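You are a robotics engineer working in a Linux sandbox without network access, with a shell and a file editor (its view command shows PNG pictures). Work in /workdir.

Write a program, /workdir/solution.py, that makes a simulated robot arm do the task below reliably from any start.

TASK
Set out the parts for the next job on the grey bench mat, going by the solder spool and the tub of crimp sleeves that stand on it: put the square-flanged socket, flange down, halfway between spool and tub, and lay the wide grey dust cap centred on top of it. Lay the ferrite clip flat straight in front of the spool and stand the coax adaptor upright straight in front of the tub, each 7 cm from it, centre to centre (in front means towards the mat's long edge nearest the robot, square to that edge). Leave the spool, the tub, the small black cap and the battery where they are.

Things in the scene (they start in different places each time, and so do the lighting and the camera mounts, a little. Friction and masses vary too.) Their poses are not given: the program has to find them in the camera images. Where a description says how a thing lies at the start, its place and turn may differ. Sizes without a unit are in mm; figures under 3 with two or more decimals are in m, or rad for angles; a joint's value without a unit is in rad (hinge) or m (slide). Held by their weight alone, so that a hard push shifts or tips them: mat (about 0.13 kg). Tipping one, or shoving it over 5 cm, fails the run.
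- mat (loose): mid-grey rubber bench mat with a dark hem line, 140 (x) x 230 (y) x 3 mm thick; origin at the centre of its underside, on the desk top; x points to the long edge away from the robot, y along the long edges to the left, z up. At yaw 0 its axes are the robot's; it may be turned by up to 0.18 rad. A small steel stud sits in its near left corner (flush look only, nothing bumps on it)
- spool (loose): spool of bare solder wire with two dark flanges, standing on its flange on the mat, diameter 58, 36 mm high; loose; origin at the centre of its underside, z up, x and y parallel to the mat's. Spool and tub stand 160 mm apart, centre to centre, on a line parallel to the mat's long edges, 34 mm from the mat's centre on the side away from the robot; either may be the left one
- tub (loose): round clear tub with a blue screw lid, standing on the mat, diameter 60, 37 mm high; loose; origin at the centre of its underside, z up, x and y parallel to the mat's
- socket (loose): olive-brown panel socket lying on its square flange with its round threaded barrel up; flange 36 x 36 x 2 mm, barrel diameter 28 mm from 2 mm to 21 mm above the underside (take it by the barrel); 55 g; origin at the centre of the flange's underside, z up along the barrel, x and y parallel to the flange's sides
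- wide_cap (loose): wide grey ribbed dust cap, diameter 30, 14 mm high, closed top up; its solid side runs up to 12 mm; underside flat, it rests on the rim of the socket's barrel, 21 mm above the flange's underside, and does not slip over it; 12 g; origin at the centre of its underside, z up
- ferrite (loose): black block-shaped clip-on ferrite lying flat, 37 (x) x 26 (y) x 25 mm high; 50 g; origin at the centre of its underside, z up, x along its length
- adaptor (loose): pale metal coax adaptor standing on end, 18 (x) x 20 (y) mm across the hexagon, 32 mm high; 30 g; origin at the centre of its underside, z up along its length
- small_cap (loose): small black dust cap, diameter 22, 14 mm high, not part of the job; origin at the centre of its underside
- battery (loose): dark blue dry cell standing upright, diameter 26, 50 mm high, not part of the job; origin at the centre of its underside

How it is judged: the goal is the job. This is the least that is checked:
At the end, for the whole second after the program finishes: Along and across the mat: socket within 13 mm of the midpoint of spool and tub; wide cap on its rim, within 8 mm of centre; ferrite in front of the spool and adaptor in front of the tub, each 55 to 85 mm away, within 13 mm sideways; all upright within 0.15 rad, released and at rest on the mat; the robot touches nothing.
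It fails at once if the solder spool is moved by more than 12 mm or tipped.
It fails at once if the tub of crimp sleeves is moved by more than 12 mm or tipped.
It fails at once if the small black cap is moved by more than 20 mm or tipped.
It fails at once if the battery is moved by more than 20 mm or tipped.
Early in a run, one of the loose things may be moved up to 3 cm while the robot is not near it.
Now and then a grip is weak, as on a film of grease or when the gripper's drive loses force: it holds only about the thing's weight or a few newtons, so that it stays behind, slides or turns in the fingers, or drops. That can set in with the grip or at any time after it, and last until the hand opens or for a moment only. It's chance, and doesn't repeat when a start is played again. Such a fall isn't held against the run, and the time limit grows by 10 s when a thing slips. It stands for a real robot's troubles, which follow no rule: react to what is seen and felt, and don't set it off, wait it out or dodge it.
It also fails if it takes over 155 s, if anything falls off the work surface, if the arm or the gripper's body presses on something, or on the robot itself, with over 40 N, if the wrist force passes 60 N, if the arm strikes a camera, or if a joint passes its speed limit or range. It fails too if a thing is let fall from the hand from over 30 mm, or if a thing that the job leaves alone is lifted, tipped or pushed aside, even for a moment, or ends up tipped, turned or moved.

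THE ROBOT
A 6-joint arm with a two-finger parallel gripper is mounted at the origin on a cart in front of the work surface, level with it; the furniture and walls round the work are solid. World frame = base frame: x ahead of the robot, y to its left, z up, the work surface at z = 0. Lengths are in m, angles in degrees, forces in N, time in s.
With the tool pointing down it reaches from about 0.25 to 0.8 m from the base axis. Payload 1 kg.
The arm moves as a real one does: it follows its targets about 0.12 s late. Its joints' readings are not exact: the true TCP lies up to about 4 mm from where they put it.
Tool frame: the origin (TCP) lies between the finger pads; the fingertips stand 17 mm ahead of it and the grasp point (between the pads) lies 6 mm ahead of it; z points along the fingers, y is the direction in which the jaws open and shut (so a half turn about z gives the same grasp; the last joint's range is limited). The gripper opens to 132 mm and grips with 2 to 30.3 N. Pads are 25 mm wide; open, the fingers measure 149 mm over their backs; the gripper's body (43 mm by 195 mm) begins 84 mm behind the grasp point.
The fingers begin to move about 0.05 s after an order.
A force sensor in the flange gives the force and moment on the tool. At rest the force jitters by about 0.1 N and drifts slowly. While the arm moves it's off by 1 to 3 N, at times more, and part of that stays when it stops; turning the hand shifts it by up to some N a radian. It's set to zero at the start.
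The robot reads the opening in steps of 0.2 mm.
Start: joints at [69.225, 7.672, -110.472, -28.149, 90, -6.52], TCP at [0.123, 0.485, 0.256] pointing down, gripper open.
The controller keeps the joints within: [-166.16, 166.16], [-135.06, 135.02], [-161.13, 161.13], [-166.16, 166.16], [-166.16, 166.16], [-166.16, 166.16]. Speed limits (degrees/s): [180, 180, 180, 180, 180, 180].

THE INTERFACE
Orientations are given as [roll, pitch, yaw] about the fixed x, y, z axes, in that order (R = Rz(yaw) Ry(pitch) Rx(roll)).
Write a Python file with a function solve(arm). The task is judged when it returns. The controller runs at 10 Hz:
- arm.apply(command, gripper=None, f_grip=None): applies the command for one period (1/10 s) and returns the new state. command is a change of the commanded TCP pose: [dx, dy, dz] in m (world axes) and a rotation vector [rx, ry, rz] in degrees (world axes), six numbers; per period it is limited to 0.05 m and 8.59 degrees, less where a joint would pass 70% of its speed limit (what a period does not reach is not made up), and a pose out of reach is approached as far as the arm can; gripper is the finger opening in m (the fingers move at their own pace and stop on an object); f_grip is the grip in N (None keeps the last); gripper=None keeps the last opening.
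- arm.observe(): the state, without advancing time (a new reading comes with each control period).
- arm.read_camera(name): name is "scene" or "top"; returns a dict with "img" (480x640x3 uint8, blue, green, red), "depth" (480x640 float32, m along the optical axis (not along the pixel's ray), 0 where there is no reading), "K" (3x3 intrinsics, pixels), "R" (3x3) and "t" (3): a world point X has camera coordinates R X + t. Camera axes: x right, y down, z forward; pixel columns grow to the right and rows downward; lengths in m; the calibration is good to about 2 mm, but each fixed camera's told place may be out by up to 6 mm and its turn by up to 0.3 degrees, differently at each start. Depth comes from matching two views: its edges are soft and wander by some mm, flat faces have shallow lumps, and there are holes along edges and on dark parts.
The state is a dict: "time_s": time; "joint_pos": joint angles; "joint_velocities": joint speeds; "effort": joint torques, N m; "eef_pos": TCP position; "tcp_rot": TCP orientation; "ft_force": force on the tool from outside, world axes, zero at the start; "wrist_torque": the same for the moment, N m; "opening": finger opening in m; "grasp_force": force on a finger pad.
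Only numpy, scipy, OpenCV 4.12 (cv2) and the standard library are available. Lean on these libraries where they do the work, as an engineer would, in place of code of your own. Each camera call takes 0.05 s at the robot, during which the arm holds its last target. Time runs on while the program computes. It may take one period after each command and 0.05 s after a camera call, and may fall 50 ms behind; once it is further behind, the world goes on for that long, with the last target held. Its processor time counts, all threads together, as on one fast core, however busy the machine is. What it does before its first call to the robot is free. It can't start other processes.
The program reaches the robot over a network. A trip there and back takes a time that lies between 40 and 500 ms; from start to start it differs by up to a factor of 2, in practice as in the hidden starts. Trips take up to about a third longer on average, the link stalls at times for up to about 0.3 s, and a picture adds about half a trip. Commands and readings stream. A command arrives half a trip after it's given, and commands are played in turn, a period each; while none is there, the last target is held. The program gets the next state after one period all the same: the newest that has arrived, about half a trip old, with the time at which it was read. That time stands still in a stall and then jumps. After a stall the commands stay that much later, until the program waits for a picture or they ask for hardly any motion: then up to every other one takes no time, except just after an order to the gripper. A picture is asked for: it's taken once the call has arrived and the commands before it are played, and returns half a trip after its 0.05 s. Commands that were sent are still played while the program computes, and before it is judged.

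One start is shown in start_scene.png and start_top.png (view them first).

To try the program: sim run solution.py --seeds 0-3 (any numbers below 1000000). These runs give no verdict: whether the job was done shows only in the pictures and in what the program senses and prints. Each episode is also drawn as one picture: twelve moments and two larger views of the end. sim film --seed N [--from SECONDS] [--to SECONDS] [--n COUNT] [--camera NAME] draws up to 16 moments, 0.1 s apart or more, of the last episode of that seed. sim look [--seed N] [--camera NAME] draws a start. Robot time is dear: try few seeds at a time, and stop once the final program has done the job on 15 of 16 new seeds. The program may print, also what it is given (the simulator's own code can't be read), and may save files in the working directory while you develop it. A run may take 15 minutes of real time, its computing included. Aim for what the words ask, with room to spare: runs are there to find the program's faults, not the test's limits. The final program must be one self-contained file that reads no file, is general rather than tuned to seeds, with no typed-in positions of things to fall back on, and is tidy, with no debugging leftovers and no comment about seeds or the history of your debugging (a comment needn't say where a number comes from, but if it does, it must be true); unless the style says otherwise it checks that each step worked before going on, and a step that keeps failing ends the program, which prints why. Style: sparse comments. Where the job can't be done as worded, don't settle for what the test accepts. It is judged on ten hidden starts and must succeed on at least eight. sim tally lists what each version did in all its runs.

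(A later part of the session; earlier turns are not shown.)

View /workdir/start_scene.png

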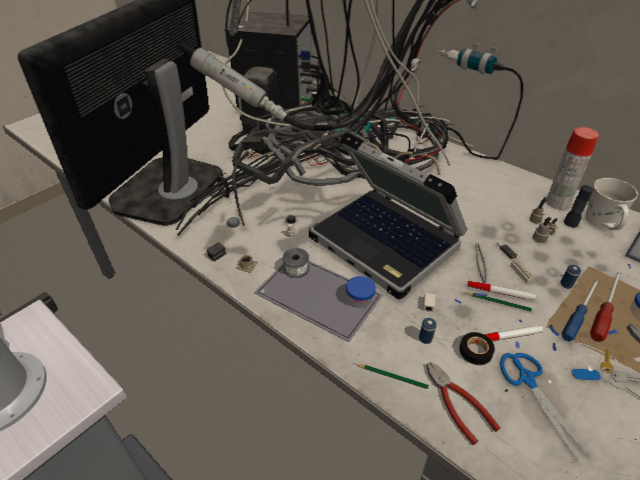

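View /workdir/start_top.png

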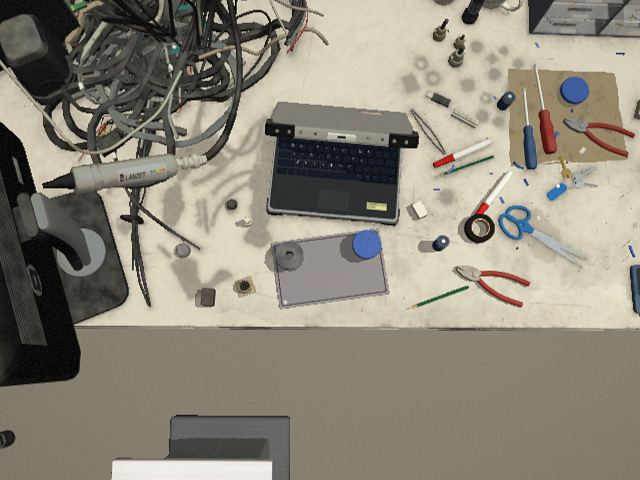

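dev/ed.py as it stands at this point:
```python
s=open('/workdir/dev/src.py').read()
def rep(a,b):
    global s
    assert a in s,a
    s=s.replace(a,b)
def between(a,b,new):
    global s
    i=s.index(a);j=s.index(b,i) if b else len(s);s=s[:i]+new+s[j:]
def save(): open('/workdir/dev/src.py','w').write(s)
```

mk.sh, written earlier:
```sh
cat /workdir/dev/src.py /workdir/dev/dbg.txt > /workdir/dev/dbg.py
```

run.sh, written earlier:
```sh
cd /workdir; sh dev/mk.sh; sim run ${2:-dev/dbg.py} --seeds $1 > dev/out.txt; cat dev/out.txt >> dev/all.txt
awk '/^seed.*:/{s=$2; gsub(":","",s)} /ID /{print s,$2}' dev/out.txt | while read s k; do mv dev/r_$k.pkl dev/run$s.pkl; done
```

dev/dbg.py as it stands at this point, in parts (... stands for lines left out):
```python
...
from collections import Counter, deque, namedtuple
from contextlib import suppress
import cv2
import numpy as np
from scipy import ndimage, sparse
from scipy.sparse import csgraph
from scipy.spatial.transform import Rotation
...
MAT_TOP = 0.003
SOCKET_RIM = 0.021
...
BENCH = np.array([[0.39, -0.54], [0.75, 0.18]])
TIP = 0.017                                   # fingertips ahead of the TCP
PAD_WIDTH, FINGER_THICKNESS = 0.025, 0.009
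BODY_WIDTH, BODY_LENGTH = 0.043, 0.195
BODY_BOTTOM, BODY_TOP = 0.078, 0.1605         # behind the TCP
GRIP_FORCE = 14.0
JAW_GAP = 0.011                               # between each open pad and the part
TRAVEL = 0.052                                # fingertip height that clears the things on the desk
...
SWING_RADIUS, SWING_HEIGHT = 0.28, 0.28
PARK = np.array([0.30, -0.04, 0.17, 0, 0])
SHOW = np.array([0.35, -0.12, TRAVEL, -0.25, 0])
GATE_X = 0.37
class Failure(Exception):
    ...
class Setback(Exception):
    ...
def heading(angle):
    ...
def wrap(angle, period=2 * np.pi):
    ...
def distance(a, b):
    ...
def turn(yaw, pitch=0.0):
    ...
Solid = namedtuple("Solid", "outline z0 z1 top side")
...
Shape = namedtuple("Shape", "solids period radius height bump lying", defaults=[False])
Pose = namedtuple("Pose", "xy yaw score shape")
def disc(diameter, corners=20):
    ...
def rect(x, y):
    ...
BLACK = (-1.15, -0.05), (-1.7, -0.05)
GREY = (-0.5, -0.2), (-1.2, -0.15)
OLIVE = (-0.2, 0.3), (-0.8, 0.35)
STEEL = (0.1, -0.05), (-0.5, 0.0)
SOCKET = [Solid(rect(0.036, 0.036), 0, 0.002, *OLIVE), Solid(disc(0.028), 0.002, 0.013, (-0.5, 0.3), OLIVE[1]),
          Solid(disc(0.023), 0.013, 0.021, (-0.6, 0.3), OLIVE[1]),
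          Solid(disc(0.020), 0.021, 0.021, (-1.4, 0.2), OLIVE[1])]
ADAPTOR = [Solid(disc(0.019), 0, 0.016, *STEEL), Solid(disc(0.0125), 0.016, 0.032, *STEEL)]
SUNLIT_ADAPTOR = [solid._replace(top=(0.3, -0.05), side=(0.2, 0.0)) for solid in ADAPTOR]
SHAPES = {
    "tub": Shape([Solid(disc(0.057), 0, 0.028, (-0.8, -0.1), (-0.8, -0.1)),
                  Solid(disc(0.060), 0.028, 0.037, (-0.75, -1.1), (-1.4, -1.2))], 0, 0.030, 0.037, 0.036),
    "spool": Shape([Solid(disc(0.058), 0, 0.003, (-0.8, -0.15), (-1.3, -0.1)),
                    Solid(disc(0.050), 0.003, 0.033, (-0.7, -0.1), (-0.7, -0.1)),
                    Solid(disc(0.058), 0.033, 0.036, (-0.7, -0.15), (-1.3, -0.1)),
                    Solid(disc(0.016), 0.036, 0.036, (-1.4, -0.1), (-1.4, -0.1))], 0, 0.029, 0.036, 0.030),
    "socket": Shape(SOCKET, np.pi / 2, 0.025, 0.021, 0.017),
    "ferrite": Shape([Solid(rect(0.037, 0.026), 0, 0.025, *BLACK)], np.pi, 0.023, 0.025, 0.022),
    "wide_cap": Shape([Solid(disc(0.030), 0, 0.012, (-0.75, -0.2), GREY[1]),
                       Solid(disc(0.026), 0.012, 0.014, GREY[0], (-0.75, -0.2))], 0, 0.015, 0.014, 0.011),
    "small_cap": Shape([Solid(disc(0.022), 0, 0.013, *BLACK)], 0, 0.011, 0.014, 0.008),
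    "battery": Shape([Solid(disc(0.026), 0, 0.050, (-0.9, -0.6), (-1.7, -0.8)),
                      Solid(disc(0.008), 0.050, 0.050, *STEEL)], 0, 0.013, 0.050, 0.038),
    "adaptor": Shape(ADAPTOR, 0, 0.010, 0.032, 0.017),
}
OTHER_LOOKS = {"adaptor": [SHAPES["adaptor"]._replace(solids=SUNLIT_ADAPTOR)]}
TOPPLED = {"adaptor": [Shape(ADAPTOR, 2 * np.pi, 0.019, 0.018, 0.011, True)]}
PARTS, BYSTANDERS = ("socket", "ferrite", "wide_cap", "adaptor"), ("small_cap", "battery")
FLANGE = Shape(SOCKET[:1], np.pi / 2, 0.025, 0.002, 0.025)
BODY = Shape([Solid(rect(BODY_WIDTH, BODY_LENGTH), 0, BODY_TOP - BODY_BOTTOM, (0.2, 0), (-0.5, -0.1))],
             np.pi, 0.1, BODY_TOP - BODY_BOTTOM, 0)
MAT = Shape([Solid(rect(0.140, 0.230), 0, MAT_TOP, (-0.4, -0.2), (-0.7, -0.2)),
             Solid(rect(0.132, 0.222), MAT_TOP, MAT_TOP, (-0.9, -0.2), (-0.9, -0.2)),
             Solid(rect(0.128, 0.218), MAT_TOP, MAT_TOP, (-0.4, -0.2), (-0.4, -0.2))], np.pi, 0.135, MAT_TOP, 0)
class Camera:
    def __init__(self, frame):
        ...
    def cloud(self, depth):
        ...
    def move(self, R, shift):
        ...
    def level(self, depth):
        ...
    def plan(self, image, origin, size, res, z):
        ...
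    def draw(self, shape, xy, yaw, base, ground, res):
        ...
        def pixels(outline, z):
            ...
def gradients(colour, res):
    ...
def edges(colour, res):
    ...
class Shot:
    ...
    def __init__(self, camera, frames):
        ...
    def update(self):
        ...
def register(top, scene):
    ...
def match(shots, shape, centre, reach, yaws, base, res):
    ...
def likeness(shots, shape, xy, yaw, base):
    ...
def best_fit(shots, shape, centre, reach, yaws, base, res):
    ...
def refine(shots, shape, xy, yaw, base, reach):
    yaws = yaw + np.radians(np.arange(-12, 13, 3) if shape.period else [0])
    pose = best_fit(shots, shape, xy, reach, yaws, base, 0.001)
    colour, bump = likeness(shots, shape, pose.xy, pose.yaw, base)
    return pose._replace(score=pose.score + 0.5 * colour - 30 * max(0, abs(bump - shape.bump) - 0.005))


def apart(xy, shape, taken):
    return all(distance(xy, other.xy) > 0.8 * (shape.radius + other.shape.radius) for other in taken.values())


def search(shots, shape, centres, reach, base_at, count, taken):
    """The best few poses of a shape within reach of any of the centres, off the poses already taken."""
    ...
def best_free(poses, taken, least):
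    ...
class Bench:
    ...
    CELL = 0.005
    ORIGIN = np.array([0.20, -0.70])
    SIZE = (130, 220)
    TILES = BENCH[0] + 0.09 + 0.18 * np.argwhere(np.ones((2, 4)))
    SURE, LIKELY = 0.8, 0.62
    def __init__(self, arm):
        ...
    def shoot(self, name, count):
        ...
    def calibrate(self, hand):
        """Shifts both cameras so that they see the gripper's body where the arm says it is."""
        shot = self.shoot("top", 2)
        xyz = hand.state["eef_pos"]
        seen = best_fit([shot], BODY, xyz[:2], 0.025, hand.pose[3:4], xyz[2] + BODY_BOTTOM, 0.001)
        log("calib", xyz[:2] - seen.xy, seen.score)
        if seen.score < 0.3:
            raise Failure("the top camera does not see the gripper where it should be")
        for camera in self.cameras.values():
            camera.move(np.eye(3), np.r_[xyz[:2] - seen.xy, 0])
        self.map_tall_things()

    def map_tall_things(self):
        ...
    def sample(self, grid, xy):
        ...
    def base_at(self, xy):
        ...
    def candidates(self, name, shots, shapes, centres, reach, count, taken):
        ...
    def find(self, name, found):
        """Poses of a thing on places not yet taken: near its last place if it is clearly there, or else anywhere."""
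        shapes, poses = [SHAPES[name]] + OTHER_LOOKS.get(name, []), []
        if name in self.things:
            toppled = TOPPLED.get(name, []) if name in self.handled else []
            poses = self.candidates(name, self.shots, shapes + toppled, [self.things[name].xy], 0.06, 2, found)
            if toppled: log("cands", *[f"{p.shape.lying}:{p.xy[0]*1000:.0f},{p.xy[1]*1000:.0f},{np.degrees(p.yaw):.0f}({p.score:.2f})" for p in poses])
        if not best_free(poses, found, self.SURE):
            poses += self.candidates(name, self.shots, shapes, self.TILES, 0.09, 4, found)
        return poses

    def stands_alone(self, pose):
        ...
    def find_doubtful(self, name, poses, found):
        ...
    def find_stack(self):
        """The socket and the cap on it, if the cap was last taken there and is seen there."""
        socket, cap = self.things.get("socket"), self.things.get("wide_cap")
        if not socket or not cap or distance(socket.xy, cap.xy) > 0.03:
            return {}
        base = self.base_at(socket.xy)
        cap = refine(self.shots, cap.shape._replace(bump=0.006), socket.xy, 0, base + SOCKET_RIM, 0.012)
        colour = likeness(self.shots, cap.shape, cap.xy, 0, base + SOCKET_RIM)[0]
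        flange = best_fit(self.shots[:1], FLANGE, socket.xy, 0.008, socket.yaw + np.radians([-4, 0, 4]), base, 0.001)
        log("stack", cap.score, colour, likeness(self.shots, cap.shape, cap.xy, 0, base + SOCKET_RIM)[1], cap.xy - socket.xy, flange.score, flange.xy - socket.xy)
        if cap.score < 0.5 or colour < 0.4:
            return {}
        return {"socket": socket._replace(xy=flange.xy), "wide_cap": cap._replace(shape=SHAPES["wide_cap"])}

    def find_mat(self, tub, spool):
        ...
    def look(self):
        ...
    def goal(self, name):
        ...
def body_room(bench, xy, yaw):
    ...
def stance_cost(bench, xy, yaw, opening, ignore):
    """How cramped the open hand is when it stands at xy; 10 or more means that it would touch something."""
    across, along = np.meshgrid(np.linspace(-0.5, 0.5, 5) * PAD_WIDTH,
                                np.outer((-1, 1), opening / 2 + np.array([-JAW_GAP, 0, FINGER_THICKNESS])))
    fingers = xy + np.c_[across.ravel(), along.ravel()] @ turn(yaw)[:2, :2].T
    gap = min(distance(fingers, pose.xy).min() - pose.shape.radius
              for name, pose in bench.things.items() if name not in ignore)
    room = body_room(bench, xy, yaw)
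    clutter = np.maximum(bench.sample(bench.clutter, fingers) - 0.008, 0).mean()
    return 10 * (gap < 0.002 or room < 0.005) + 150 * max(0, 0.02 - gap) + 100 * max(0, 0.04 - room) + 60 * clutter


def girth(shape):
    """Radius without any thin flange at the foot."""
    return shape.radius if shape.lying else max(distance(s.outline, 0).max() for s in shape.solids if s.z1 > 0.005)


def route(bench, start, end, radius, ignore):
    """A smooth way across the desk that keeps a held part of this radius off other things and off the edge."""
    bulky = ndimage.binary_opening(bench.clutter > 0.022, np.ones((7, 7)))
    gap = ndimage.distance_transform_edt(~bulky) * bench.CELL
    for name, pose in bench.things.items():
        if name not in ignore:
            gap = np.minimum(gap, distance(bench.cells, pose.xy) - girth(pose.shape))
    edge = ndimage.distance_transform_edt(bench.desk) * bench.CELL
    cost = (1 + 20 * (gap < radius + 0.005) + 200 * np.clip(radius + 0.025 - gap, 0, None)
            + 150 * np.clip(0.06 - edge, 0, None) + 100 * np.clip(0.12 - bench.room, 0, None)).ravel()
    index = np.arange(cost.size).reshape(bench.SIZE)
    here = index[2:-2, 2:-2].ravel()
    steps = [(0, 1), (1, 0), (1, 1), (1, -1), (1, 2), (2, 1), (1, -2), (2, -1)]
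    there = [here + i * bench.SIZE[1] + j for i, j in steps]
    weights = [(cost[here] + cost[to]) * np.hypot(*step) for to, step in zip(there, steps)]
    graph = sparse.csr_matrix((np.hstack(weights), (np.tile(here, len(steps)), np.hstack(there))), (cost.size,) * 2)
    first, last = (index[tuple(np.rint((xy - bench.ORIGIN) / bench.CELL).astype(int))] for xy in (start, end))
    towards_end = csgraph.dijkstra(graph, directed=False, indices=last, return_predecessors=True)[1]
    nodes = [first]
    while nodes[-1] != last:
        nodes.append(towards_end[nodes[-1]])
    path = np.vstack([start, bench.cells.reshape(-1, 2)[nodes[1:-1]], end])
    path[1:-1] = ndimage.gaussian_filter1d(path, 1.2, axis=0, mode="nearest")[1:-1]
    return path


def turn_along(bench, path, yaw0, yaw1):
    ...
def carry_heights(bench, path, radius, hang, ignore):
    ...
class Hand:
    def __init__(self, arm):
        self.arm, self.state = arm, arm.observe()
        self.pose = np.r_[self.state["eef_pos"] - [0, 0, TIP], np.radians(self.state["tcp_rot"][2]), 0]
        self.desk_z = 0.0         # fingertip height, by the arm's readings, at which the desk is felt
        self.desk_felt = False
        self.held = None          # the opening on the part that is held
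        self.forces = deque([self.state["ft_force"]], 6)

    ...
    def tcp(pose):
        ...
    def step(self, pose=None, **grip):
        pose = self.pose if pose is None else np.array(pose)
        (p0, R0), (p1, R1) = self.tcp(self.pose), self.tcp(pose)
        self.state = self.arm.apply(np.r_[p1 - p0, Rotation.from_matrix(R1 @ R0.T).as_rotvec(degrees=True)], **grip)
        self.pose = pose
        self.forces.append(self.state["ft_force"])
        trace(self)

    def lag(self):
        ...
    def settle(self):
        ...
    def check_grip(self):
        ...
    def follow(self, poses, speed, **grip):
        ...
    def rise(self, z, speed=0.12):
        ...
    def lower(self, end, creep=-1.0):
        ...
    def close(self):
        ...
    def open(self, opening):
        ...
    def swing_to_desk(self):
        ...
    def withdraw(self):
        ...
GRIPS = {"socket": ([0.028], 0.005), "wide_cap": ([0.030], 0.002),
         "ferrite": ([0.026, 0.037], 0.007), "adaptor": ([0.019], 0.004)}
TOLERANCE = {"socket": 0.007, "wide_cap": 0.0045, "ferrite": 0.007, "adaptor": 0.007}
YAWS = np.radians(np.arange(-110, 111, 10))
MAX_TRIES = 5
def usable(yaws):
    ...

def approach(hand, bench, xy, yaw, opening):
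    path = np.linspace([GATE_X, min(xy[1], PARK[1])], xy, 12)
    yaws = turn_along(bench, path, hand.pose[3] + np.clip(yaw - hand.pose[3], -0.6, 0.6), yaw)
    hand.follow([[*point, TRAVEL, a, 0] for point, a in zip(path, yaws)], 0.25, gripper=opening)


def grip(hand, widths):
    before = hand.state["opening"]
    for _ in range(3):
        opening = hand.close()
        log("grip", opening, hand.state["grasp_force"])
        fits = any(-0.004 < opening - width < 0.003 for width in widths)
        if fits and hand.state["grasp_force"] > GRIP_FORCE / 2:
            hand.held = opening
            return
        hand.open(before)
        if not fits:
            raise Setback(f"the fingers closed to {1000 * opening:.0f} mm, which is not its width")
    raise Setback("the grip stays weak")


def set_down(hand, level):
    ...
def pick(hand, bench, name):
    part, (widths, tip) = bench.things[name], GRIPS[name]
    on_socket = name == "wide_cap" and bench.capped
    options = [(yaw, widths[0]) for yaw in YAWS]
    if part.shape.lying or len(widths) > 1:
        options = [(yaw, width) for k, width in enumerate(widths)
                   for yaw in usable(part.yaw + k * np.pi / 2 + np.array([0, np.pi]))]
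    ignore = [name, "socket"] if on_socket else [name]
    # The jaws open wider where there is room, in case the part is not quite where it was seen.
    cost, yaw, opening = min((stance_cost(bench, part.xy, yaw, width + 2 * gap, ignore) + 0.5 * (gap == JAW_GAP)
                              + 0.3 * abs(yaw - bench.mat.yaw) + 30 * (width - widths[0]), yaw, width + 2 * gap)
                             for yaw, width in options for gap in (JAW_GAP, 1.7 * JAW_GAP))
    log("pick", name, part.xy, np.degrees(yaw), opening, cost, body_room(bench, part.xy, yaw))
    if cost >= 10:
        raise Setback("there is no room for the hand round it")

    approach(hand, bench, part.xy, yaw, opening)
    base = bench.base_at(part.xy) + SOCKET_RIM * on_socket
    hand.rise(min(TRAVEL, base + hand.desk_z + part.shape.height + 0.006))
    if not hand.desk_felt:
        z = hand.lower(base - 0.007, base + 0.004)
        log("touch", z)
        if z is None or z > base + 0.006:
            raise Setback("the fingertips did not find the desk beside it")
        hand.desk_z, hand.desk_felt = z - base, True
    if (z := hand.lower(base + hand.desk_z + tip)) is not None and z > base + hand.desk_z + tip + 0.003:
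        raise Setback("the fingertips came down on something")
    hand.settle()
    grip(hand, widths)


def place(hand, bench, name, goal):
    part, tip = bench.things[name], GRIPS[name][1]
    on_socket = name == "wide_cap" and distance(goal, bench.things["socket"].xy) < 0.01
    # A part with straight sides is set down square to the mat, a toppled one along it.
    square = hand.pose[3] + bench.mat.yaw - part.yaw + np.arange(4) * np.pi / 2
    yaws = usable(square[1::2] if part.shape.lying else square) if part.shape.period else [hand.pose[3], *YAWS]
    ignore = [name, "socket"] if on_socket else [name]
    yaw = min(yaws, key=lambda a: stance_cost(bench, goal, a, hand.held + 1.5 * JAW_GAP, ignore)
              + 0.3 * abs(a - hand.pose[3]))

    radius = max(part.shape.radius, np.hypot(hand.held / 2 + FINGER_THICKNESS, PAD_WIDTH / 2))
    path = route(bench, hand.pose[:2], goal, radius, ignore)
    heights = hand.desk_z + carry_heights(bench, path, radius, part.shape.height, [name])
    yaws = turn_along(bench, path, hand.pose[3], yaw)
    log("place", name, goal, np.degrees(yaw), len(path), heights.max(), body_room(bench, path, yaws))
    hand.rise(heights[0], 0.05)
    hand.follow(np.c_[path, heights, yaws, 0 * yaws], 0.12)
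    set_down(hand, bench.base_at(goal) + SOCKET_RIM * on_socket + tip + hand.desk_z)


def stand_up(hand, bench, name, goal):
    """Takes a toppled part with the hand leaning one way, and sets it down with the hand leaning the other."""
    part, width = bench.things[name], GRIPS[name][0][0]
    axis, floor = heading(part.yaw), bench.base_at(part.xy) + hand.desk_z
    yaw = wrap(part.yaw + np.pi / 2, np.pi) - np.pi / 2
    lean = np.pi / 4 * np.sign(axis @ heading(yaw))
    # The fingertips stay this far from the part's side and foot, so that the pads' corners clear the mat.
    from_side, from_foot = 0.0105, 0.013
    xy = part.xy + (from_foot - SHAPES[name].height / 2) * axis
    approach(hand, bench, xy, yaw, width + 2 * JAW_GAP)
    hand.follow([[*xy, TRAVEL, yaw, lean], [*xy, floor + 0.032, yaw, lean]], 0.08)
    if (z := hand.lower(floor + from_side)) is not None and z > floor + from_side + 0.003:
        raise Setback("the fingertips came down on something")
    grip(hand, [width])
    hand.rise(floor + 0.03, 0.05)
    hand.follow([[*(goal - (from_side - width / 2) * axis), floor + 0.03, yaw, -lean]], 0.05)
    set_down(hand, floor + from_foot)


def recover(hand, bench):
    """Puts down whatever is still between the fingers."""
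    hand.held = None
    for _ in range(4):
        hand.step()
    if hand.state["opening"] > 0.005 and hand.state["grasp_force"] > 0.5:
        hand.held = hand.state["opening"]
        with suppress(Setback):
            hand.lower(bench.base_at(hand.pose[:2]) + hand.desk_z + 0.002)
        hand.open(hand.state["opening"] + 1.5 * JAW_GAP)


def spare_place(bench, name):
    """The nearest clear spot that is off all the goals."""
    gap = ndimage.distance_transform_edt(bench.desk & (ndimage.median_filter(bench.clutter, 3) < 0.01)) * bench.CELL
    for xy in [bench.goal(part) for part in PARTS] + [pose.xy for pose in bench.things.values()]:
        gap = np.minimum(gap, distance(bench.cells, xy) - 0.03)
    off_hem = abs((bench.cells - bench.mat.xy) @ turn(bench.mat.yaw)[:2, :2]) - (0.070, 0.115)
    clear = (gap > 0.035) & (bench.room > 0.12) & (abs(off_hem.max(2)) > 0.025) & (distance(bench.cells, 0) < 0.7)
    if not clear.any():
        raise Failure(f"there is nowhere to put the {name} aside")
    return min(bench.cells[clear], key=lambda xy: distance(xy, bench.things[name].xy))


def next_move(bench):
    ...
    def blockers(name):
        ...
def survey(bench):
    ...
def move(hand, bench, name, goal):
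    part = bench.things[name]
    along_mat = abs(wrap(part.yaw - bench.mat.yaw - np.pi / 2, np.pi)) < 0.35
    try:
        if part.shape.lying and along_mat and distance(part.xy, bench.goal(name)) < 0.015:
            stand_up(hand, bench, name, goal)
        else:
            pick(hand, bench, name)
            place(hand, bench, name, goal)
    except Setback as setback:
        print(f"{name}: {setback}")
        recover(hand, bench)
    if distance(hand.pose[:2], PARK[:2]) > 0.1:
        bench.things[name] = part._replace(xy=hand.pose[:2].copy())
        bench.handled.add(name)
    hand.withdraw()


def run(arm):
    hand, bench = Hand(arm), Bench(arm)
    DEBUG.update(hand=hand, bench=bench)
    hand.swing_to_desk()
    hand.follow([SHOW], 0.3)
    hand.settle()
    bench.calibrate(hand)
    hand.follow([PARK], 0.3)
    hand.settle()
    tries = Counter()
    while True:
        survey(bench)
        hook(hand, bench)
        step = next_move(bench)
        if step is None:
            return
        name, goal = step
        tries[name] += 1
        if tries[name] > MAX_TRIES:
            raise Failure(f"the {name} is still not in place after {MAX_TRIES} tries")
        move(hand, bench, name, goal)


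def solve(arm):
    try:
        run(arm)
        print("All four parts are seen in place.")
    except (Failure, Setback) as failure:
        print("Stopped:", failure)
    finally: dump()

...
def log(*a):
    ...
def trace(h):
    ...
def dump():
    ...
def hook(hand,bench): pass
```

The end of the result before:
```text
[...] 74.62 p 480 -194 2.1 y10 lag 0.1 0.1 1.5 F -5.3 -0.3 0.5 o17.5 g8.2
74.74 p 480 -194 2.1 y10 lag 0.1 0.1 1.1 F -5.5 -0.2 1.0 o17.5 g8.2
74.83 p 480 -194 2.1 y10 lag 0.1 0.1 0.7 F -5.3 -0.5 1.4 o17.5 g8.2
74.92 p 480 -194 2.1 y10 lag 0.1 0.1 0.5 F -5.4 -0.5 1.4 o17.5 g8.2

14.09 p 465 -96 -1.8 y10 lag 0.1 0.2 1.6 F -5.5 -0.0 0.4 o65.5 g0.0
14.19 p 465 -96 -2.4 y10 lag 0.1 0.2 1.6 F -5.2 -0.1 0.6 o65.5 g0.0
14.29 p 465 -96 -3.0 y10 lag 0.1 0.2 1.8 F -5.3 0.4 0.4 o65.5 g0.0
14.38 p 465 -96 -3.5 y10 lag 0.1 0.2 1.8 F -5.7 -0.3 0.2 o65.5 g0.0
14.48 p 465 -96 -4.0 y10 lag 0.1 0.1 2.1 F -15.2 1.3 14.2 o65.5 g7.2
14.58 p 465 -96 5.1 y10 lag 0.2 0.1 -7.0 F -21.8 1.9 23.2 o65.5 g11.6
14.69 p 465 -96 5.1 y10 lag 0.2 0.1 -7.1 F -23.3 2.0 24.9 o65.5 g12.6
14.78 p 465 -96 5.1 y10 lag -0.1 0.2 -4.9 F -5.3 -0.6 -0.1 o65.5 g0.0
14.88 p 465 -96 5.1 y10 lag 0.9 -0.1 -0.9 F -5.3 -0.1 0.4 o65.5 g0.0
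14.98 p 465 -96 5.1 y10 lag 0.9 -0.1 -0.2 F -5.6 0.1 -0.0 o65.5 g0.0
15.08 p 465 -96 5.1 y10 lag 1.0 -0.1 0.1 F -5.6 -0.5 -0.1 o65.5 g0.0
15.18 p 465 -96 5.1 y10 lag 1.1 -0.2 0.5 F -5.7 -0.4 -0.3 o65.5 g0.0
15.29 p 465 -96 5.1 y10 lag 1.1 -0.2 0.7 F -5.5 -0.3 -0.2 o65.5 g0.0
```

```bash
cd /workdir; cat > dev/tip.txt <<'E'

def hook(hand,bench):
    if 'tipped' not in DEBUG:
        DEBUG['tipped']=1
        p=bench.things['adaptor'].xy
        def room(a):
            pts=p+np.outer(np.linspace(-.035,.045,9),heading(a))
            return min(.05,min(distance(pts,q.xy).min()-q.shape.radius for n,q in bench.things.items() if n!='adaptor'),pts[:,0].min()-.41)+.003*np.sin(a*7+p[0]*1e4)
        a=max(np.radians(np.arange(0,360,15)),key=room);d=heading(a)
        yaw=wrap(a,np.pi);log('push towards',np.degrees(a))
        approach(hand,bench,p-.032*d,yaw,0.0)
        hand.rise(.022,.05);hand.follow([[*(p+.014*d),.022,yaw,0]],.05)
        bench.handled.add('adaptor');hand.withdraw();survey(bench)
_nm=next_move
def next_move(bench):
    a=bench.things['adaptor']
    if a.shape.lying or distance(a.xy,bench.goal('adaptor'))>.007: return 'adaptor',bench.goal('adaptor')
E
sh dev/mk.sh; cat dev/dbg.py dev/tip.txt > dev/tip.py; sh dev/run.sh 4-6 dev/tip.py; cat dev/out.txt | sed 's/tub:.*wide_cap:[^ ]* //'
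```

```text
seed 4: ran (38.76 s, 2.81 s of it while the program computed)
  peaks (forces smoothed over 0.04 s; joint_speed as a share of its limit): {'wrist_N': 21.57, 'joint_speed': 0.5}
  printed:
    5.1 calib [ 0.004 -0.003] 0.4158
    6.7 mat [0. 0.] 0.0 0.5194
    6.7 look adaptor:596,-27,0(1.01) small_cap:682,-65,0(1.07) battery:594,-479,0(0.70) battery
    6.7 push towards 135.0
    15.3 cands False:573,-7,0(1.04) False:590,19,0(0.37) True:578,-1,51(0.69) True:598,23,234(0.60)
    15.3 look adaptor:573,-7,0(1.04) small_cap:682,-65,0(1.07) battery:594,-479,0(0.72) battery
    15.3 pick adaptor [ 0.573 -0.007] -10.0 0.0564 0.0053 0.0791
    23.2 contact False 9.0422
    23.9 touch -0.0023
    26.2 grip 0.0177 13.9998
    26.2 place adaptor [ 0.5129 -0.2071] -10.0 37 0.0347 0.0342
    32.9 contact False 3.621
    33.2 down 0.0005
    36.1 cands False:513,-209,0(1.00) False:513,-208,0(0.37) True:518,-204,54(0.70) True:503,-211,345(0.51)
    36.1 look adaptor:513,-209,0(1.00) small_cap:682,-65,0(1.07) battery:594,-479,0(0.70) battery
    All four parts are seen in place.
    ID e8c7b4
seed 5: ran (41.23 s, 3.32 s of it while the program computed)
  peaks (forces smoothed over 0.04 s; joint_speed as a share of its limit): {'wrist_N': 32.64, 'joint_speed': 0.46}
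  printed:
    4.8 calib [-0.001 -0.001] 0.4245
    6.4 mat [0. 0.] 0.0 0.4888
    6.4 look adaptor:455,42,0(1.04) small_cap:636,-67,0(1.00) battery:572,-486,0(0.94)
    6.4 push towards 90.0
    15.5 cands False:456,76,0(1.02) False:464,101,0(0.45) False:475,90,0(0.24) True:459,83,66(0.68) True:477,99,36(0.50)
    15.5 look adaptor:456,76,0(1.02) small_cap:636,-67,0(1.00) battery:572,-486,0(0.93)
    15.5 pick adaptor [0.456 0.076] -30.0 0.0564 0.1676 0.041
    23.4 contact False 14.8125
    24.1 touch -0.0019
    26.3 grip 0.0188 13.9999
    26.3 place adaptor [ 0.4902 -0.3397] -30.0 71 0.0621 0.0342
    35.0 contact False 4.1934
    35.3 down -0.0002
    38.6 cands False:491,-341,0(0.84) False:523,-359,0(0.22) False:472,-355,0(0.04) True:496,-336,39(0.68) True:483,-337,138(0.52)
    38.6 look adaptor:491,-341,0(0.84) small_cap:636,-67,0(1.01) battery:572,-486,0(0.93)
    All four parts are seen in place.
    ID 4e4632
seed 6: ran (42.22 s, 3.08 s of it while the program computed)
  peaks (forces smoothed over 0.04 s; joint_speed as a share of its limit): {'wrist_N': 21.81, 'joint_speed': 0.46}
  printed:
    5.2 calib [-0.002  0.003] 0.5424
    6.8 mat [0. 0.] 0.0 0.5557
    6.8 look adaptor:576,-126,0(1.05) small_cap:654,-54,0(1.07) battery:588,-471,0(0.81)
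    6.8 push towards 180.0
    16.1 cands False:543,-124,0(1.02) False:560,-186,0(0.35) False:560,-173,0(0.19) False:631,-155,0(0.20) True:548,-119,51(0.76) True:589,-183,87(0.48)
    16.1 look adaptor:543,-124,0(1.02) small_cap:654,-54,0(1.06) battery:588,-471,0(0.80)
    16.1 pick adaptor [ 0.543 -0.124] 0.0 0.0564 0.013 0.1356
    25.4 contact False 8.6529
    26.0 touch -0.0022
    28.5 grip 0.0173 14.0
    28.5 place adaptor [ 0.4891 -0.376 ] -0.0 46 0.0348 0.1356
    36.1 down None
    39.5 cands False:490,-376,0(1.02) False:491,-376,0(0.38) False:472,-390,0(0.05) True:496,-372,36(0.67) True:509,-365,201(0.36)
    39.5 look adaptor:490,-376,0(1.02) small_cap:654,-54,0(1.06) battery:588,-471,0(0.81)
    All four parts are seen in place.
    ID ead603
seed 4 drawn, picture: /workdir/pics/film_53_4.png
seed 5 drawn, picture: /workdir/pics/film_53_5.png
seed 6 drawn, picture: /workdir/pics/film_53_6.png
3 run
```

```bash
cd /workdir; cat > dev/tip.txt <<'E'

def hook(hand,bench):
    if 'tipped' not in DEBUG:
        DEBUG['tipped']=1
        hand.desk_z,hand.desk_felt=-.002,True
        p0=bench.things['adaptor'].xy.copy();g=bench.goal('adaptor')
        move(hand,bench,'adaptor',g);survey(bench)
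        xy=bench.things['adaptor'].xy;f=MAT_TOP+hand.desk_z;yaw=-np.pi/2+bench.mat.yaw;lean=np.pi/4*(1 if int(p0[0]*1000)%2 else -1)
        approach(hand,bench,xy,yaw,.045)
        hand.follow([[*xy,TRAVEL,yaw,lean],[*xy,f+.04,yaw,lean]],.08);hand.lower(f+.013);grip(hand,[.019,.013])
        hand.rise(f+.03,.05);hand.follow([[*xy,f+.03,yaw,-lean]],.05);set_down(hand,f+.009)
        log('laid, true yaw',np.degrees(wrap(yaw+np.pi*(lean>0))))
        hand.withdraw();survey(bench)
        if bench.things['adaptor'].shape.lying:
            pick(hand,bench,'adaptor');part=bench.things['adaptor'];bench.things['adaptor']=part._replace(yaw=part.yaw+.9)
            y0=hand.pose[3];place(hand,bench,'adaptor',p0);log('on desk, true yaw',np.degrees(wrap(part.yaw+hand.pose[3]-y0)))
            bench.things['adaptor']=part._replace(xy=p0);hand.withdraw();survey(bench)
def next_move(bench):
    a=bench.things['adaptor']
    if a.shape.lying or distance(a.xy,bench.goal('adaptor'))>.007: return 'adaptor',bench.goal('adaptor')
E
cat dev/dbg.py dev/tip.txt > dev/tip.py; sh dev/run.sh 4,7 dev/tip.py; cat dev/out.txt | sed 's/tub:.*wide_cap:[^ ]* //'
```

```text
seed 4: ran (96.93 s, 4.67 s of it while the program computed)
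  peaks (forces smoothed over 0.04 s; joint_speed as a share of its limit): {'wrist_N': 8.97, 'joint_speed': 0.48}
  printed:
    4.9 calib [ 0.004 -0.002] 0.4335
    6.5 mat [0. 0.] 0.0 0.5195
    6.5 look adaptor:596,-26,0(1.03) small_cap:682,-64,0(1.06) battery:594,-479,0(0.70) battery
    6.5 pick adaptor [ 0.596 -0.026] -10.0 0.0564 0.0053 0.0626
    16.0 grip 0.0188 14.0
    16.0 place adaptor [ 0.5129 -0.2061] -10.0 36 0.035 0.0342
    21.8 contact False 5.2858
    22.1 down 0.0034
    24.8 cands False:514,-207,0(0.96) False:514,-206,0(0.33) False:494,-215,0(0.04) True:519,-202,54(0.71) True:515,-216,288(0.46)
    24.8 look adaptor:514,-207,0(0.96) small_cap:682,-64,0(1.07) battery:594,-478,0(0.74) battery
    33.1 grip 0.0179 13.5394
    39.1 contact False 5.9461
    39.4 down 0.0001
    39.8 laid, true yaw -98.9912
    43.4 cands False:507,-215,0(0.49) False:511,-192,0(0.33) False:520,-190,0(0.07) False:517,-202,0(0.18) True:510,-210,258(1.00)
    43.4 look adaptorLYING:510,-210,258(1.00) small_cap:682,-64,0(1.07) battery:594,-478,0(0.71) battery
    43.4 pick adaptor [ 0.5099 -0.2101] 78.0 0.041 2.0728 0.1263
    51.1 grip 0.0186 14.0
    51.1 place adaptor [ 0.596 -0.026] 29.4426 35 0.021 0.0486
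    56.9 contact False 3.6424
    57.2 down 0.0001
    57.6 on desk, true yaw -150.5574
    60.3 cands False:592,-30,0(0.53) False:586,15,0(0.28) True:597,-28,210(1.07) True:594,18,234(0.59)
    60.3 look adaptorLYING:597,-28,210(1.07) small_cap:682,-64,0(1.07) battery:594,-478,0(0.75) battery
    60.3 pick adaptor [ 0.597 -0.028] 30.0 0.0564 0.2042 0.0494
    67.6 grip 0.0186 14.0003
    67.6 place adaptor [ 0.5129 -0.2061] 81.0088 34 0.021 0.0479
    73.0 contact False 4.2921
    73.3 down 0.0004
    76.4 cands False:510,-210,0(0.46) False:510,-195,0(0.47) False:518,-196,0(0.27) False:507,-208,0(0.26) True:512,-205,261(1.00) True:498,-193,153(0.42)
    76.4 look adaptorLYING:512,-205,261(1.00) small_cap:682,-64,0(1.07) battery:594,-479,0(0.72) battery
    85.4 grip 0.0165 13.0689
    90.1 contact False 3.4185
    90.4 down 0.0026
    94.2 cands False:512,-207,0(0.94) False:513,-207,0(0.34) False:498,-186,0(0.05) True:518,-202,45(0.69) True:503,-207,336(0.50)
    94.2 look adaptor:512,-207,0(0.94) small_cap:682,-64,0(1.07) battery:594,-478,0(0.75) battery
    All four parts are seen in place.
    ID 005092
seed 7: ran (97.54 s, 4.78 s of it while the program computed)
  peaks (forces smoothed over 0.04 s; joint_speed as a share of its limit): {'wrist_N': 8.37, 'joint_speed': 0.46}
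  printed:
    5.1 calib [-0.003  0.001] 0.5488
    6.7 mat [0. 0.] 0.0 0.5224
    6.7 look adaptor:586,-90,0(1.05) small_cap:636,-55,0(1.05) battery:596,-489,0(0.90)
    6.7 pick adaptor [ 0.586 -0.09 ] -10.0 0.0564 0.0221 0.0732
    16.4 grip 0.0186 14.0
    16.4 place adaptor [ 0.4854 -0.1799] -10.0 18 0.035 0.0732
    22.7 contact False 4.5678
    23.0 down 0.0007
    25.7 cands False:486,-179,0(0.98) False:487,-179,0(0.39) False:507,-188,0(-0.13) True:491,-173,54(0.69) True:479,-175,138(0.55)
    25.7 look adaptor:486,-179,0(0.98) small_cap:636,-55,0(1.05) battery:596,-489,0(0.90)
    34.1 grip 0.0167 13.9881
    39.0 contact False 5.3997
    39.4 down 0.0029
    39.8 laid, true yaw -95.7824
    43.2 cands False:475,-186,0(0.48) False:477,-172,0(0.39) False:484,-172,0(0.22) False:473,-186,0(0.22) True:478,-181,264(1.02)
    43.2 look adaptorLYING:478,-181,264(1.02) small_cap:636,-55,0(1.05) battery:596,-489,0(0.90)
    43.2 pick adaptor [ 0.4784 -0.1809] 84.0 0.041 1.3603 0.1589
    51.4 grip 0.0196 1.3244
    52.9 grip 0.0186 14.0002
    52.9 place adaptor [ 0.586 -0.09 ] 32.6514 18 0.021 0.0894
    57.8 contact False 3.3898
    58.1 down -0.0
    58.5 on desk, true yaw -147.3486
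    61.3 cands False:636,-54,0(0.24) False:581,-92,0(0.49) True:586,-89,213(1.03) True:639,-49,54(0.64)
    61.3 look adaptorLYING:586,-89,213(1.03) small_cap:636,-55,0(1.05) battery:596,-489,0(0.90)
    61.3 pick adaptor [ 0.586 -0.089] 33.0 0.0564 0.2031 0.0888
    68.8 grip 0.0186 14.0
    68.8 place adaptor [ 0.4854 -0.1799] 84.2176 19 0.021 0.0888
    73.2 contact False 3.11
    73.5 down 0.0006
    76.3 cands False:482,-184,0(0.39) False:484,-171,0(0.35) False:492,-164,0(0.09) False:479,-184,0(0.18) True:485,-180,261(1.01)
    76.3 look adaptorLYING:485,-180,261(1.01) small_cap:636,-55,0(1.05) battery:596,-489,0(0.89)
    85.2 grip 0.0175 13.0764
    90.6 contact False 4.1993
    90.9 down 0.0007
    94.8 cands False:486,-179,0(0.95) False:487,-179,0(0.38) True:492,-173,54(0.68) True:479,-176,147(0.55)
    94.8 look adaptor:486,-179,0(0.95) small_cap:636,-55,0(1.05) battery:596,-489,0(0.90)
    All four parts are seen in place.
    ID 9e3983
seed 4 drawn, picture: /workdir/pics/film_55_4.png
seed 7 drawn, picture: /workdir/pics/film_55_7.png
2 run
```

```bash
cd /workdir/dev; python - <<'E'
from ed import *
between('def girth(shape)','def route(','')
rep('def apart(xy','''def girth(shape):
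    """Radius without any thin flange at the foot."""
    return shape.radius if shape.lying else max(distance(s.outline, 0).max() for s in shape.solids if s.z1 > 0.005)


def apart(xy''')
rep("0.8 * (shape.radius + other.shape.radius)","0.85 * (girth(shape) + girth(other.shape))")
rep("[self.things[name].xy], 0.06, 2, found)","[self.things[name].xy],\n                                    0.08 if toppled else 0.05, 2, found)")
between('        """The socket and the cap on it','        base = self.base_at(socket.xy)','''        """The socket and the cap, if the cap is seen on the socket."""
        if "wide_cap" not in self.handled:
            return {}
        socket, cap = self.things["socket"], self.things["wide_cap"]
''')
rep("if cap.score < 0.5 or colour < 0.4:","if cap.score < self.LIKELY or colour < 0.45:")
rep("seen.score < 0.3","seen.score < 0.2")
between('    gap = min(distance(fingers','    room = body_room(bench, xy, yaw)','''    gaps = {name: distance(fingers, pose.xy).min() - pose.shape.radius
            for name, pose in bench.things.items() if name not in ignore}
''')
rep('''    return 10 * (gap < 0.002 or room < 0.005) + 150 * max(0, 0.02 - gap) + 100 * max(0, 0.04 - room) + 60 * clutter''',
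'''    if room < 0.005 or min(gap for name, gap in gaps.items() if name not in PARTS) < 0.003:
        return np.inf
    return 150 * max(0, 0.02 - min(gaps.values())) + 100 * max(0, 0.04 - room) + 60 * clutter''')
rep("; 10 or more means that it would touch something.","; infinite if it would touch a thing that it must not.")
rep("if cost >= 10:","if np.isinf(cost):")
rep('''        self.forces = deque(''','''        self.last_held_at = None
        self.forces = deque(''')
rep('''        trace(self)
''','''        if self.held:
            self.last_held_at = self.state["eef_pos"][:2]
        trace(self)
''')
rep('''    if distance(hand.pose[:2], PARK[:2]) > 0.1:
        bench.things[name] = part._replace(xy=hand.pose[:2].copy())
''','''    if hand.last_held_at is not None:
        bench.things[name] = part._replace(xy=hand.last_held_at)
''')
rep('''    part = bench.things[name]
    along_mat''','''    part, hand.last_held_at = bench.things[name], None
    along_mat''')
between('    hand.held = None\n    for _ in range(4):','def spare_place','''    was_held, hand.held = hand.held, None
    for _ in range(4):
        hand.step()
    if was_held and hand.state["opening"] > 0.005:
        hand.held = hand.state["opening"]
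        with suppress(Setback):
            hand.lower(bench.base_at(hand.pose[:2]) + hand.desk_z + 0.002)
        hand.open(hand.state["opening"] + 1.5 * JAW_GAP)


''')
between('    if (z := hand.lower(base + hand.desk_z + tip))','\n\ndef place(','''    reach_down(hand, base + hand.desk_z + tip)
    grip(hand, widths)
''')
between('    if (z := hand.lower(floor + from_side))','    grip(hand, [width])','    reach_down(hand, floor + from_side)\n')
rep('def grip(hand','''def reach_down(hand, level):
    contact = hand.lower(level)
    if contact is not None:
        if contact > level + MAT_TOP:
            raise Setback("the fingertips came down on something")
        hand.lower(contact + 0.0015, contact + 0.004)
    hand.settle()


def grip(hand''')
rep('''        if step is None:
            return
''','''        if step is None:
            return {name: distance(bench.things[name].xy, bench.goal(name)) for name in PARTS}
''')
rep('''        run(arm)
        print("All four parts are seen in place.")''','''        errors = run(arm)
        print("Done. Seen off their places by:", ", ".join(f"{name} {1000 * e:.1f} mm" for name, e in errors.items()))''')
save()
E
cd ..; cat > dev/tip.txt <<'E'

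_nm=next_move
def next_move(bench):
    n=DEBUG['n']=DEBUG.get('n',0)+1
    if n==1: return 'socket',bench.goal('socket')+[-.012,0]
    if n==2: return 'wide_cap',bench.goal('wide_cap')+[0,.006]
    if n==3: return 'wide_cap',bench.goal('wide_cap')
    if n>6: return None
    return _nm(bench)
E
sh dev/mk.sh; cat dev/dbg.py dev/tip.txt > dev/tip.py; (sh dev/run.sh 20 dev/tip.py; cat dev/out.txt; sh dev/run.sh 16,33; cat dev/out.txt) | grep -v -E "contact|cands" | sed 's/tub:[^ ]* spool:[^ ]* //; s/battery.*//'
```

```text
seed 20: ran (109.01 s, 10.14 s of it while the program computed)
  peaks (forces smoothed over 0.04 s; joint_speed as a share of its limit): {'wrist_N': 22.24, 'joint_speed': 0.46}
  printed:
    5.0 calib [0.002 0.008] 0.3925
    6.6 mat [0. 0.] 0.0 0.5811
    6.6 look ferrite:459,33,18(0.85) wide_cap:437,-91,0(0.93) small_cap:637,-83,0(1.11) socket:554,-87,21(0.91) adaptor:541,7,0(0.75) 
    6.6 pick socket [ 0.554 -0.087] 0.0 0.0654 0.0037 0.1145
    17.2 touch -0.0022
    19.6 grip 0.0267 13.9406
    19.6 place socket [ 0.546 -0.289] -20.2838 36 0.0238 0.1145
    25.8 down 0.0001
    29.0 look ferrite:459,33,18(0.85) wide_cap:437,-91,0(0.93) small_cap:637,-83,0(1.11) socket:547,-288,3(0.91) adaptor:541,7,0(0.75) 
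    29.0 pick wide_cap [ 0.437 -0.091] 0.0 0.0674 0.0037 0.1763
    37.4 grip 0.0284 13.9073
    37.4 place wide_cap [ 0.5471 -0.2815] 50.0 45 0.0398 0.1049
    43.5 down -0.0002
    46.6 stack 0.7254 0.6755 0.0104 [0.001 0.007] 0.5007 [0. 0.]
    46.6 look socket:547,-288,3(0.91) wide_cap:548,-281,0(0.73) ferrite:459,33,18(0.86) small_cap:637,-83,0(1.11) adaptor:541,7,0(0.75) 
    46.6 pick wide_cap [ 0.5481 -0.2805] 60.0 0.0674 0.3104 0.0952
    54.0 grip 0.028 13.9965
    54.0 place wide_cap [ 0.5471 -0.2875] 60.0 3 0.0398 0.0949
    57.5 down 0.0004
    60.5 stack 0.7428 0.6521 0.0092 [0.001 0.001] 0.4891 [0. 0.]
    60.5 look socket:547,-288,3(0.91) wide_cap:548,-287,0(0.74) ferrite:459,33,18(0.85) small_cap:637,-83,0(1.12) adaptor:541,7,0(0.75) 
    60.5 pick wide_cap [ 0.5481 -0.2865] 60.0 0.0674 0.3104 0.0952
    67.7 grip 0.028 13.998
    67.7 place wide_cap [ 0.48  -0.285] 20.0 16 0.0398 0.0952
    71.9 down 0.0004
    74.8 stack 0.0306 0.3232 -0.0116 [0.001 0.007] 0.6007 [0. 0.]
    74.8 look ferrite:459,33,18(0.85) small_cap:637,-83,0(1.12) socket:547,-288,3(0.91) wide_cap:479,-285,0(0.91) adaptor:541,7,0(0.75) 
    74.8 pick socket [ 0.5471 -0.2875] 50.0 0.05 0.758 0.104
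    83.2 grip 0.0265 13.9156
    83.2 place socket [ 0.558 -0.289] 47.7162 4 0.0238 0.0947
    87.5 down 0.0003
    90.7 stack -0.0699 0.2709 -0.0125 [0.001 0.007] 0.6037 [-0.001  0.001]
    90.7 look ferrite:459,33,18(0.85) small_cap:637,-83,0(1.11) socket:559,-289,0(0.89) wide_cap:479,-285,0(0.91) adaptor:541,7,0(0.75) 
    90.7 pick wide_cap [ 0.4791 -0.2846] 0.0 0.0674 0.0037 0.2292
    99.1 grip 0.0284 13.9944
    99.1 place wide_cap [ 0.559 -0.289] -0.0 16 0.0398 0.1503
    103.1 down 0.0001
    106.2 stack 0.7555 0.6549 0.0082 [0.    0.003] 0.5014 [0. 0.]
    106.2 look socket:559,-289,0(0.89) wide_cap:559,-286,0(0.76) ferrite:459,33,18(0.85) small_cap:637,-83,0(1.11) adaptor:541,7,0(0.75) 
    Done. Seen off their places by: socket 1.1 mm, ferrite 244.5 mm, wide_cap 3.0 mm, adaptor 381.4 mm
    ID 05dcec
seed 20 drawn, picture: /workdir/pics/film_56_20.png
1 run
seed 16: stopped at 12.51 s: the arm or the gripper's body pressed on something with over 40 N (arm wrist2 on hung_radio_c0) (12.51 s, 2.97 s of it while the program computed)
  peaks (forces smoothed over 0.04 s; joint_speed as a share of its limit): {'wrist_N': 7.35, 'joint_speed': 0.46}
  printed:
    5.1 calib [0.002 0.005] 0.5615
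    6.7 mat [0. 0.] -0.01 0.5156
    6.7 look ferrite:656,-23,150(1.11) wide_cap:460,-10,0(1.06) adaptor:522,-50,0(0.98) small_cap:731,-70,0(1.08) 
    6.7 pick ferrite [ 0.656 -0.023] -30.0 0.0634 1.1214 0.0302
    ID 4f1ae9
seed 33: ran (109.44 s, 10.49 s of it while the program computed)
  peaks (forces smoothed over 0.04 s; joint_speed as a share of its limit): {'wrist_N': 24.63, 'joint_speed': 0.47}
  printed:
    5.4 calib [-0.001 -0.001] 0.5811
    7.2 mat [0. 0.] 0.01 0.5842
    7.2 look socket:556,46,30(0.91) wide_cap:438,-51,0(1.06) adaptor:596,-4,0(0.98) small_cap:669,-88,0(1.04) 
    7.2 pick socket [0.556 0.046] -30.0 0.0654 0.132 0.0453
    19.2 touch -0.0022
    21.6 grip 0.0265 13.9417
    21.6 place socket [ 0.5785 -0.17  ] -64.7829 35 0.0238 0.0453
    28.0 down 0.0002
    31.2 look socket:580,-170,-6(0.91) wide_cap:438,-51,0(1.06) adaptor:596,-4,0(0.98) small_cap:669,-88,0(1.04) 
    31.2 pick wide_cap [ 0.438 -0.051] 0.0 0.0674 0.025 0.1374
    40.7 grip 0.028 14.0
    40.7 place wide_cap [ 0.5799 -0.1703] 0.0 27 0.0398 0.1107
    46.7 down -0.0003
    49.7 stack 0.9378 0.7056 0.0059 [ 0.001 -0.001] 0.5037 [0.001 0.   ]
    49.7 look socket:581,-170,-6(0.91) wide_cap:581,-171,0(0.94) adaptor:596,-4,0(0.98) small_cap:669,-88,0(1.04) 
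    49.7 pick ferrite [0.476 0.093] -63.0 0.0634 1.7459 0.0266
    59.5 grip 0.0359 13.9946
    59.5 place ferrite [ 0.5012 -0.2442] -4.7829 67 0.0278 0.0266
    66.6 down 0.0002
    69.5 stack 0.9403 0.7052 0.0072 [ 0.    -0.001] 0.5056 [0. 0.]
    69.5 look socket:581,-170,-6(0.91) wide_cap:581,-171,0(0.94) ferrite:508,-246,84(0.96) adaptor:596,-4,0(0.98) small_cap:669,-88,0(1.04) 
    69.5 pick ferrite [ 0.5084 -0.2457] -6.0 0.0744 0.3364 0.1951
    77.2 grip 0.0361 13.9213
    77.2 place ferrite [ 0.5012 -0.2442] -4.7829 3 0.0658 0.1951
    85.6 down 0.0004
    88.5 stack 0.939 0.7052 0.0069 [ 0.    -0.001] 0.505 [0. 0.]
    88.5 look socket:581,-170,-6(0.91) wide_cap:581,-171,0(0.94) ferrite:502,-245,84(0.95) adaptor:596,-4,0(0.98) small_cap:669,-88,0(1.04) 
    88.5 pick adaptor [ 0.596 -0.004] -10.0 0.0564 0.1408 0.0866
    97.3 grip 0.0186 14.0
    97.3 place adaptor [ 0.5162 -0.0842] -10.0 17 0.0348 0.0866
    103.7 down 0.0007
    106.4 stack 0.9372 0.7033 0.0069 [ 0.    -0.001] 0.5041 [0. 0.]
    106.4 look socket:581,-170,-6(0.91) wide_cap:581,-171,0(0.94) ferrite:502,-245,84(0.95) adaptor:517,-83,0(0.97) small_cap:669,-89,0(1.05) 
    Done. Seen off their places by: socket 2.4 mm, ferrite 0.7 mm, wide_cap 1.0 mm, adaptor 1.2 mm
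    ID 9ef693
seed 16 drawn, picture: /workdir/pics/film_58_16.png
seed 33 drawn, picture: /workdir/pics/film_58_33.png
2 run
```

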